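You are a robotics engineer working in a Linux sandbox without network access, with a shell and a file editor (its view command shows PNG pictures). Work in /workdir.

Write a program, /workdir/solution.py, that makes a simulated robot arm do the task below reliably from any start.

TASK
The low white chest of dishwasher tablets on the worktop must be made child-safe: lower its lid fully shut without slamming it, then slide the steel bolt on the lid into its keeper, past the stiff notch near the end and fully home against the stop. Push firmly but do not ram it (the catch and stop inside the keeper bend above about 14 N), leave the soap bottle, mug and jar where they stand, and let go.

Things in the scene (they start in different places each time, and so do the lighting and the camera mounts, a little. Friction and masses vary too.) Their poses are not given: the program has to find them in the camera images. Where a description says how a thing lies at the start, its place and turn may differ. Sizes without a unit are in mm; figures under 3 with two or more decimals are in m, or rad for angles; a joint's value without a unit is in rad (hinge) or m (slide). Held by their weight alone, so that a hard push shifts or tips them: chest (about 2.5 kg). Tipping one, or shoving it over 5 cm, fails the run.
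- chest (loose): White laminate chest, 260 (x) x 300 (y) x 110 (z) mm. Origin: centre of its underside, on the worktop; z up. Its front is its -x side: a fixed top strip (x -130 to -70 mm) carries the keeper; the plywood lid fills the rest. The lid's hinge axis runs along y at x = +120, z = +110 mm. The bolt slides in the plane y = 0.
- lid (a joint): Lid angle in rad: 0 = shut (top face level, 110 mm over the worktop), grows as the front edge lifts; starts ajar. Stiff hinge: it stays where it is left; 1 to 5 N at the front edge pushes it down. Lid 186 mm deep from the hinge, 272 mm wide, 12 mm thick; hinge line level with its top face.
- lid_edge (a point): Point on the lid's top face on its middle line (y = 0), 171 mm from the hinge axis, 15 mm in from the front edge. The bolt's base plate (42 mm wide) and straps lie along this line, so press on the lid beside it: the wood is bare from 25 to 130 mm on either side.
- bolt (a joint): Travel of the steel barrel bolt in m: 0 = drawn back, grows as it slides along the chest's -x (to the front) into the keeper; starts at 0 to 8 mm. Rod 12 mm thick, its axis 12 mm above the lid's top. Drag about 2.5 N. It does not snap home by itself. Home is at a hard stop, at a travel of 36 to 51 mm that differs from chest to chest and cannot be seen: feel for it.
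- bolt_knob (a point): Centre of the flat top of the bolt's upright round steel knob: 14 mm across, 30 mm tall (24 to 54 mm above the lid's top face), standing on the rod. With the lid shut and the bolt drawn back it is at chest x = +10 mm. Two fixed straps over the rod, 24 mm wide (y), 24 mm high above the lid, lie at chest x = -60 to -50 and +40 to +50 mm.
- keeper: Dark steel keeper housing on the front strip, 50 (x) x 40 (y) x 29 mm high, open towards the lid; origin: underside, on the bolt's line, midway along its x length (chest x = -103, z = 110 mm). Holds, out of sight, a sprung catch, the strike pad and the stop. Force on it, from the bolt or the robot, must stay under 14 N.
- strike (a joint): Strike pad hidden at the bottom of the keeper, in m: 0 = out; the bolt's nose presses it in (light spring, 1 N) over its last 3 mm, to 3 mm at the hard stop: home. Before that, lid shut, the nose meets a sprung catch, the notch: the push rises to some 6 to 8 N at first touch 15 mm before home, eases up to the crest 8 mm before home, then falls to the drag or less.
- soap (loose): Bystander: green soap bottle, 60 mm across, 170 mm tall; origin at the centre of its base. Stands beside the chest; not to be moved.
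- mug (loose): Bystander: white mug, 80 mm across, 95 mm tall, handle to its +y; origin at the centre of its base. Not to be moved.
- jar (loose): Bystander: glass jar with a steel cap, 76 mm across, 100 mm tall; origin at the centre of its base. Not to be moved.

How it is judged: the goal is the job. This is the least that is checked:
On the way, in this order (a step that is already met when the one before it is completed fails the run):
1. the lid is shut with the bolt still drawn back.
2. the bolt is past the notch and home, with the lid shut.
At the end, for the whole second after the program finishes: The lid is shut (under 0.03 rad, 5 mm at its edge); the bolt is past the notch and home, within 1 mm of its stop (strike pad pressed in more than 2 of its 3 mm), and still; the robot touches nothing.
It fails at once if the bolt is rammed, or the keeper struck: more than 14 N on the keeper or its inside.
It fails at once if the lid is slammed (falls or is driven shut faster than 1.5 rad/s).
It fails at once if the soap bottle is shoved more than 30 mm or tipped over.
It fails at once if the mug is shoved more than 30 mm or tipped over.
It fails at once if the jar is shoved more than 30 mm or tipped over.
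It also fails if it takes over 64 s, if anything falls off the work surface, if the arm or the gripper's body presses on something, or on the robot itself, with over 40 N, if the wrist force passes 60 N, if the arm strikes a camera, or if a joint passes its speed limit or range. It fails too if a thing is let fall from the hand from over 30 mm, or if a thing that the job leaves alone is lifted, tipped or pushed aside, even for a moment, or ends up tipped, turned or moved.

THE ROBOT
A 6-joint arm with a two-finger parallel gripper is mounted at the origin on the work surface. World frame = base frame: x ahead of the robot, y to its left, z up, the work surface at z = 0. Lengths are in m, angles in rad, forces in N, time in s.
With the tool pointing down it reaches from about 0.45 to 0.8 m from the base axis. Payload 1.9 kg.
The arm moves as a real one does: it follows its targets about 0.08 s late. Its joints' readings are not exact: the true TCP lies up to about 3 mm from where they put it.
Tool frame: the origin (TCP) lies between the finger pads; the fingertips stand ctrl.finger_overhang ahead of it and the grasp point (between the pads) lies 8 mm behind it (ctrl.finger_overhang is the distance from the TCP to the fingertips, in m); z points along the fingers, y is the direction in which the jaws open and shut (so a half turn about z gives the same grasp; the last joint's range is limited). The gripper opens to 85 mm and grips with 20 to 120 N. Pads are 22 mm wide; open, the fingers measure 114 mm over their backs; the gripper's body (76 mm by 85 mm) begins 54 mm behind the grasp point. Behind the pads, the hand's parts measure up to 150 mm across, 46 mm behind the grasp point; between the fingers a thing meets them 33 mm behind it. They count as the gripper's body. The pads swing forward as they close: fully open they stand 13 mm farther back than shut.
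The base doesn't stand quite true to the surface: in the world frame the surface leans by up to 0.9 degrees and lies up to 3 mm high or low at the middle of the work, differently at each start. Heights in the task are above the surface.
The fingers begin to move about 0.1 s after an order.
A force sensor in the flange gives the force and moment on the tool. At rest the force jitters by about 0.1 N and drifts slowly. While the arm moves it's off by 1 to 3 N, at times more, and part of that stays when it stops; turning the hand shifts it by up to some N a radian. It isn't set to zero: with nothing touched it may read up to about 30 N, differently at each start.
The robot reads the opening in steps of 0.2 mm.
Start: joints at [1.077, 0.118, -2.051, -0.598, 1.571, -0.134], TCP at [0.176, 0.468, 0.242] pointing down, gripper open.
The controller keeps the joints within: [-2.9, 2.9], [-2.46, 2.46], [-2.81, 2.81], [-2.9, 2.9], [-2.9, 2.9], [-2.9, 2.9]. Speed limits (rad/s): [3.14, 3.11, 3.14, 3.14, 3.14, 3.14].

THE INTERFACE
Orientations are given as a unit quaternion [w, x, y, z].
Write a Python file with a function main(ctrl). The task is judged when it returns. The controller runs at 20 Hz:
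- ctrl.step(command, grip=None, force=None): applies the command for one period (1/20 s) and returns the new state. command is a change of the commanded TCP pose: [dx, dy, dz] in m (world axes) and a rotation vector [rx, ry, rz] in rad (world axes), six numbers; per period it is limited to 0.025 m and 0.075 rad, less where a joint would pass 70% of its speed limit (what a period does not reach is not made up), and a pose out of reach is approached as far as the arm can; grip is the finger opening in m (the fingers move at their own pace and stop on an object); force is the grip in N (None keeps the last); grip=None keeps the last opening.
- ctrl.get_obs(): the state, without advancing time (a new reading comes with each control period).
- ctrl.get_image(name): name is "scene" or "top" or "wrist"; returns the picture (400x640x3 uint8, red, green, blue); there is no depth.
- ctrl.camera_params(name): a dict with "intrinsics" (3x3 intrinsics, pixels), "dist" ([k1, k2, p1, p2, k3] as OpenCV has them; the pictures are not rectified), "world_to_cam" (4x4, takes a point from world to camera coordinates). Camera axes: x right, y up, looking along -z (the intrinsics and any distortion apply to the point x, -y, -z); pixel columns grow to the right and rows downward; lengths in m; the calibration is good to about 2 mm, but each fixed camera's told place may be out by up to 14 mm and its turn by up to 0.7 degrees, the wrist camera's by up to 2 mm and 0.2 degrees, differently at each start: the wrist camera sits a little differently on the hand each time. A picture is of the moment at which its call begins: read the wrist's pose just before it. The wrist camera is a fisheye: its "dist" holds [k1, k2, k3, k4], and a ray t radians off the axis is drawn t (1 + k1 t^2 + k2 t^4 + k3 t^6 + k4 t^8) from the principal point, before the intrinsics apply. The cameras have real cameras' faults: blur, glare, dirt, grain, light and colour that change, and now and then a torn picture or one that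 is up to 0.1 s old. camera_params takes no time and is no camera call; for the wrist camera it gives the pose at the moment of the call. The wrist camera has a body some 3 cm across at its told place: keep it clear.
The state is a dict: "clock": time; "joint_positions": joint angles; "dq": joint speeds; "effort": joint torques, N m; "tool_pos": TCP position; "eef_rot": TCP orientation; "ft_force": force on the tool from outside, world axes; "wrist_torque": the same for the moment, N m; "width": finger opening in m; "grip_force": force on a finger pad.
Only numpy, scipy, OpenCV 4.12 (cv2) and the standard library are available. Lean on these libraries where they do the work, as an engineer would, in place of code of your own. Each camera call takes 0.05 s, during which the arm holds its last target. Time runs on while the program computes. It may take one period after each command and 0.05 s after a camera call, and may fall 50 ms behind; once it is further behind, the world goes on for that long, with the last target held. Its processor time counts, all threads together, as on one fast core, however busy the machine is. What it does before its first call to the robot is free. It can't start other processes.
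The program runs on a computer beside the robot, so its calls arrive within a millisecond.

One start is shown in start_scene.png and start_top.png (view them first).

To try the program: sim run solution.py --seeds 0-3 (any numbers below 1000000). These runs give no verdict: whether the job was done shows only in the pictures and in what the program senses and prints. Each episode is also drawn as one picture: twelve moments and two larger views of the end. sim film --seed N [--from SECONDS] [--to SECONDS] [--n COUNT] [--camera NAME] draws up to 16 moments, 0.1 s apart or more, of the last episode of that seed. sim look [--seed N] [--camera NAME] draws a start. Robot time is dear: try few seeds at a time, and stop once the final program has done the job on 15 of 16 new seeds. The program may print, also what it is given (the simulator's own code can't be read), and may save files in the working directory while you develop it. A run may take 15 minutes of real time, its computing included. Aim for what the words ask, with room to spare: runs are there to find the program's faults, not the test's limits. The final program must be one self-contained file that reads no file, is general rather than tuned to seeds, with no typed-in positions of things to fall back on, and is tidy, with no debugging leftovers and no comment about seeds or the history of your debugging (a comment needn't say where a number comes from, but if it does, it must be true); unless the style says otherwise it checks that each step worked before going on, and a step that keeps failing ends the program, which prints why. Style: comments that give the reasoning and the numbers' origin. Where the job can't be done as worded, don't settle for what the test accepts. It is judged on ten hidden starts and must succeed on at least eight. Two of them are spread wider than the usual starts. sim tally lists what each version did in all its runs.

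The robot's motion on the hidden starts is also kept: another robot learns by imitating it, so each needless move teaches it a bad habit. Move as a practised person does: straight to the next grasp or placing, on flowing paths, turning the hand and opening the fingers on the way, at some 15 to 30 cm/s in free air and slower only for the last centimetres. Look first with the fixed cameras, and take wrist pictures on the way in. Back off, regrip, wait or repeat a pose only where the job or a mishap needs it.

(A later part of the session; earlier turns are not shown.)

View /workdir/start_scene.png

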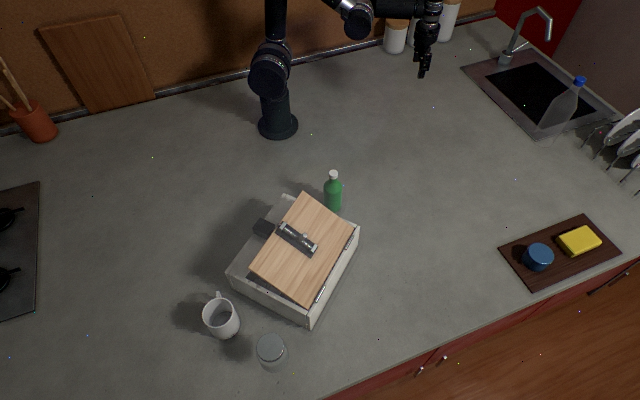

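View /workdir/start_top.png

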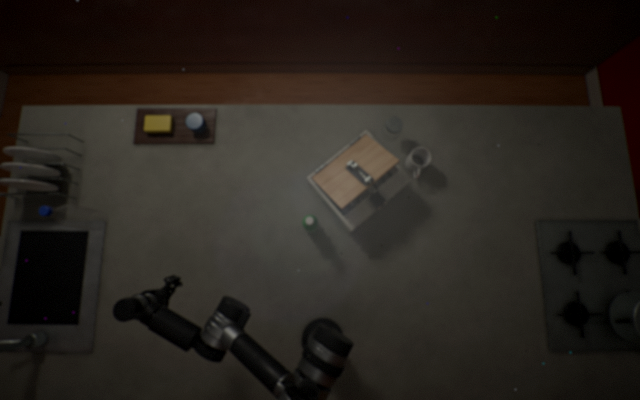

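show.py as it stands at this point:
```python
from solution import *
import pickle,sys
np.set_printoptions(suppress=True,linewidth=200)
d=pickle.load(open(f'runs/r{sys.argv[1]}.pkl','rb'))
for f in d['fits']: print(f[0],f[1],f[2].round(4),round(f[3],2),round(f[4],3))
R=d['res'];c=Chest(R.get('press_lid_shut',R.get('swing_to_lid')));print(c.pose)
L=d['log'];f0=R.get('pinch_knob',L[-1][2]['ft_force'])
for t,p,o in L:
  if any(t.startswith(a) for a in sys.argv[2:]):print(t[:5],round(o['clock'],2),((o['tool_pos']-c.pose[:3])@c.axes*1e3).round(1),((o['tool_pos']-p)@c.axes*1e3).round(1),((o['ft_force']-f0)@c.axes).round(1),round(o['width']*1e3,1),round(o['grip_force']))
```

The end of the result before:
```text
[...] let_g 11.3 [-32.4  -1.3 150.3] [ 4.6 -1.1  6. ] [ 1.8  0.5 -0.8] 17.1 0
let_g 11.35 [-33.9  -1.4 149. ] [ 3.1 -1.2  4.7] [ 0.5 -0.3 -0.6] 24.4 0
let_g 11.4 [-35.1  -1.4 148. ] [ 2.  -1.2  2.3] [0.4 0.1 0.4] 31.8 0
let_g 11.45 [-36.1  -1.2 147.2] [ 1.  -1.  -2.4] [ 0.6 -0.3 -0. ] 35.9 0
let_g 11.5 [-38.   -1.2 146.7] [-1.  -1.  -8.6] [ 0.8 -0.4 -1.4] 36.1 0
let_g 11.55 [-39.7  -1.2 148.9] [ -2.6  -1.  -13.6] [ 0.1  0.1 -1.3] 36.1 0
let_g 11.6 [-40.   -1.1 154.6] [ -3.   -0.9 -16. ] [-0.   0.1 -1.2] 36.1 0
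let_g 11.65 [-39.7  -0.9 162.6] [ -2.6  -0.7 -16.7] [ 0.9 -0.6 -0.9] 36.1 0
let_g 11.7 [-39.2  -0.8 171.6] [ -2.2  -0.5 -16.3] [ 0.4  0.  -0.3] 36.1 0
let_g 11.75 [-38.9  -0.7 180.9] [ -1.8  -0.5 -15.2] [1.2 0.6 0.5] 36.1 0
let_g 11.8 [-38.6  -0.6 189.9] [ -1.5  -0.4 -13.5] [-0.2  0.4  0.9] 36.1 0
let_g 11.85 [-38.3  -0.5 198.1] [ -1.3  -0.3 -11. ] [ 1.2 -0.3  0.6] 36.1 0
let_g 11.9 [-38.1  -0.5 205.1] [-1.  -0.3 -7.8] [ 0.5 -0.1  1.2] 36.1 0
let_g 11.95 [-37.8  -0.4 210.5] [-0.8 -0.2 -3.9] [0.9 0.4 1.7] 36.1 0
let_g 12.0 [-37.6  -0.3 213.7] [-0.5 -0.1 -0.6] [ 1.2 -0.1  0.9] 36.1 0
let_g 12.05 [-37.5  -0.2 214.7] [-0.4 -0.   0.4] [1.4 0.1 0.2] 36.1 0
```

View /workdir/pics/film_15_2.png

```bash
cd /workdir; python3 show.py 0 swing | tail -62
```

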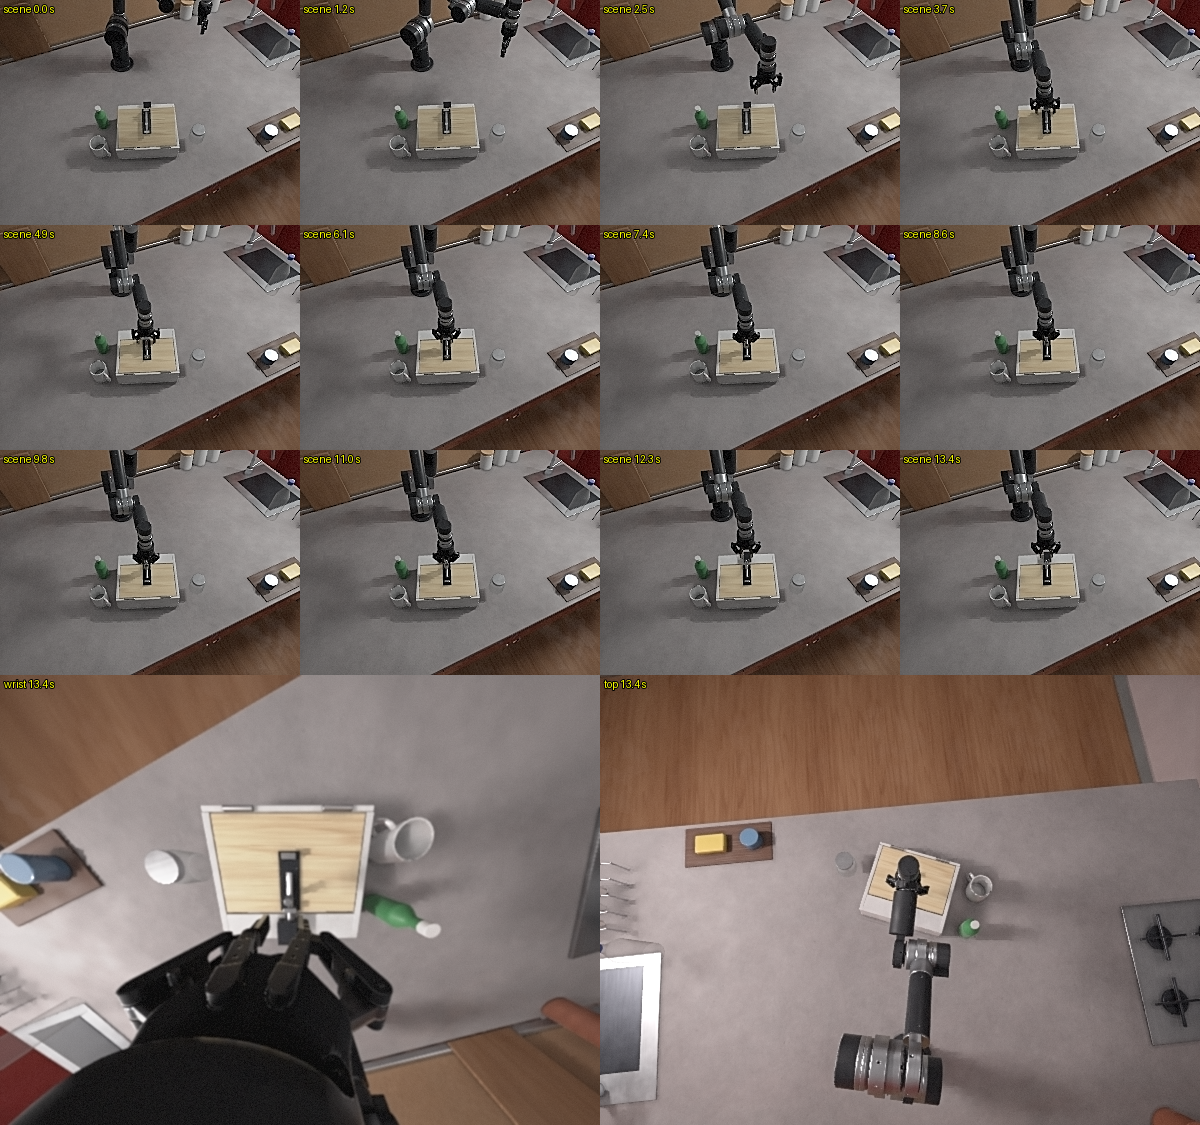

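```text
press_lid_shut 1 [ 0.5782 -0.0639 -0.0029 -0.3913  0.0039] 1.0 0.007
[ 0.57820591 -0.06387987 -0.00191637 -0.39130375  0.        ]
swing 0.15 [-574.7  338.   243.7] [-1.7 -0.2 -0.2] [2.4 2.2 0.1] 85.4 0
swing 0.2 [-574.4  338.   243.7] [-4.9 -0.6 -0.5] [ 1.6  1.7 -0.4] 85.4 0
swing 0.25 [-572.5  338.1  243.7] [-8.2 -1.1 -1. ] [ 2.6  1.4 -0.2] 79.9 0
swing 0.3 [-568.5  338.5  244.1] [-11.1  -1.4  -1.3] [ 1.4  1.8 -0.6] 73.1 0
swing 0.35 [-562.4  339.2  244.9] [-13.8  -1.5  -1.4] [ 1.4  1.4 -0.5] 70.0 0
swing 0.4 [-554.5  340.1  246.2] [-16.2  -1.3  -1.3] [ 1.5  1.7 -0.3] 70.0 0
swing 0.45 [-544.8  341.   247.8] [-18.7  -0.9  -1.1] [ 1.8  2.1 -0.5] 70.0 0
swing 0.5 [-533.5  341.7  249.4] [-21.3  -0.4  -1. ] [ 1.8  1.4 -0.1] 70.0 0
swing 0.55 [-520.6  342.1  250.9] [-22.3   0.2  -1.1] [1.7 2.8 0.2] 70.0 0
swing 0.6 [-506.8  342.1  252.5] [-22.4   0.8  -1.1] [ 2.   2.  -0.9] 70.0 0
swing 0.65 [-492.7  341.8  254.1] [-22.2   1.4  -1.2] [1.3 2.4 0. ] 70.0 0
swing 0.7 [-478.6  341.1  255.8] [-21.9   2.   -1.2] [3.  3.  0.1] 70.0 0
swing 0.75 [-464.7  340.   257.5] [-21.8   2.6  -1.2] [ 3.3  1.9 -0.6] 70.0 0
swing 0.8 [-450.8  338.5  259.2] [-21.6   3.2  -1.3] [2.  2.  0.9] 70.0 0
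swing 0.85 [-437.   336.7  260.9] [-21.5   3.8  -1.3] [2.2 2.2 0.1] 70.0 0
swing 0.9 [-423.3  334.4  262.6] [-21.4   4.4  -1.3] [2.5 1.2 0. ] 70.0 0
swing 0.95 [-409.6  331.8  264.4] [-21.3   4.9  -1.3] [2.  2.3 0.7] 70.0 0
swing 1.0 [-396.   328.9  266.1] [-21.1   5.5  -1.3] [1.8 2.4 0.5] 70.0 0
swing 1.05 [-382.6  325.5  267.9] [-21.    6.1  -1.3] [2.9 1.6 0.1] 70.0 0
swing 1.1 [-369.2  321.8  269.6] [-20.8   6.6  -1.3] [ 2.5  1.3 -0. ] 70.0 0
swing 1.15 [-355.9  317.8  271.4] [-20.6   7.2  -1.3] [2.3 0.8 1.1] 70.0 0
swing 1.2 [-342.7  313.4  273.1] [-20.5   7.7  -1.2] [ 1.3  1.5 -0.4] 70.0 0
swing 1.25 [-329.7  308.6  274.8] [-20.3   8.3  -1.2] [ 2.4  1.2 -0.6] 70.0 0
swing 1.3 [-316.8  303.5  276.6] [-20.    8.8  -1.2] [ 2.5  0.3 -0.3] 70.0 0
swing 1.35 [-304.   298.1  278.2] [-19.8   9.4  -1.1] [ 1.4  0.8 -1. ] 70.0 0
swing 1.4 [-291.4  292.3  279.9] [-19.6   9.9  -1.1] [ 3.1  0.7 -1.3] 70.0 0
swing 1.45 [-278.9  286.2  281.5] [-19.3  10.4  -1. ] [ 2.1  1.2 -1. ] 70.0 0
swing 1.5 [-266.6  279.7  283.1] [-19.1  10.9  -0.9] [ 2.8  0.6 -0.9] 70.0 0
swing 1.55 [-254.4  273.   284.7] [-18.8  11.4  -0.8] [ 2.1  1.4 -0.8] 70.0 0
swing 1.6 [-242.4  265.9  286.2] [-18.5  11.9  -0.7] [ 1.7  2.  -0.3] 70.0 0
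swing 1.65 [-230.7  258.5  287.6] [-18.2  12.4  -0.6] [ 1.5  1.  -0.1] 70.0 0
swing 1.7 [-219.1  250.8  289. ] [-17.9  12.9  -0.5] [ 1.7  0.4 -0.7] 70.0 0
swing 1.75 [-207.7  242.7  290.3] [-17.6  13.4  -0.4] [ 2.2 -0.5 -0.7] 70.0 0
swing 1.8 [-196.5  234.4  291.5] [-17.2  13.8  -0.2] [ 1.5  0.4 -0.1] 70.0 0
swing 1.85 [-185.5  225.8  292.7] [-16.9  14.3  -0. ] [ 1.5  0.9 -0.6] 70.0 0
swing 1.9 [-174.8  216.9  293.7] [-16.5  14.7   0.1] [1.1 0.4 1.4] 70.0 0
swing 1.95 [-164.2  207.7  294.6] [-16.1  15.2   0.4] [ 0.1  0.4 -0.6] 70.0 0
swing 2.0 [-154.   198.3  295.4] [-15.7  15.6   0.6] [-0.1  1.1 -0.5] 70.0 0
swing 2.05 [-143.9  188.5  296.1] [-15.3  16.    0.9] [ 1.8 -0.2  0.1] 70.0 0
swing 2.1 [-134.1  178.5  296.6] [-14.9  16.4   1.2] [ 1.4  0.8 -0.5] 70.0 0
swing 2.15 [-124.6  168.3  296.9] [-14.5  16.8   1.5] [ 0.9 -0.1 -0.2] 70.0 0
swing 2.2 [-115.3  157.8  297. ] [-14.1  17.2   1.9] [ 0.3  0.9 -0.8] 70.0 0
swing 2.25 [-106.1  146.8  296.8] [-17.6  22.9   2.8] [-0.8  0.6  0.5] 70.0 0
swing 2.35 [-89.6 124.8 295.1] [-15.6  19.2   3.2] [-0.2  2.2  0.3] 70.0 0
swing 2.4 [-81.7 114.  293.7] [-17.4  21.    3.7] [-1.   1.4  0.6] 70.0 0
swing 2.45 [-71.9 101.  291.8] [-16.3  20.5   4.3] [ 0.4  0.4 -0.1] 70.0 0
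swing 2.5 [-62.   87.7 289.6] [-17.   24.5   6.7] [0.4 0.7 0.1] 70.0 0
swing 2.6 [-46.4  64.  283.7] [-10.1  16.2   6.6] [0.6 0.4 0. ] 70.0 0
swing 2.65 [-40.   54.9 281.9] [-8.7 16.2  9.2] [0.1 1.2 0.2] 70.0 0
swing 2.7 [-33.3  44.7 279. ] [-8.1 18.2 13.8] [0.5 0.1 1.2] 70.0 0
swing 2.8 [-24.9  27.3 268.3] [-4.4 10.7 11.6] [-0.2  0.2 -1.1] 70.0 0
swing 2.85 [-21.9  21.3 263.3] [-3.9  9.9 12.6] [-0.5  0.5  0.1] 70.0 0
swing 2.9 [-18.7  15.1 257.5] [-2.7  8.1 12.8] [-0.2  0.5 -0.2] 70.0 0
swing 2.95 [-16.4   9.9 251. ] [-2.   6.3 12.5] [ 0.7 -0.6  0.2] 70.0 0
swing 3.0 [-14.7   5.8 244.4] [-1.4  4.8 12. ] [ 0.8 -0.6  1. ] 70.0 0
swing 3.05 [-13.4   2.7 238.1] [-0.8  3.5 11.7] [ 0.7 -0.9  0.4] 70.0 0
swing 3.1 [-12.4   0.4 232.1] [-0.4  2.5 11.3] [ 0.8  0.3 -0.3] 70.0 0
swing 3.15 [-11.7  -1.2 226.2] [-0.   1.7 10.8] [1.6 0.1 0.7] 70.0 0
swing 3.2 [-11.2  -2.2 220.6] [ 0.2  1.1 10.2] [ 0.2 -0.3  0.2] 70.0 0
swing 3.25 [-11.   -2.7 215.3] [0.4 0.6 8.7] [ 0.7 -0.3  0. ] 70.0 0
```

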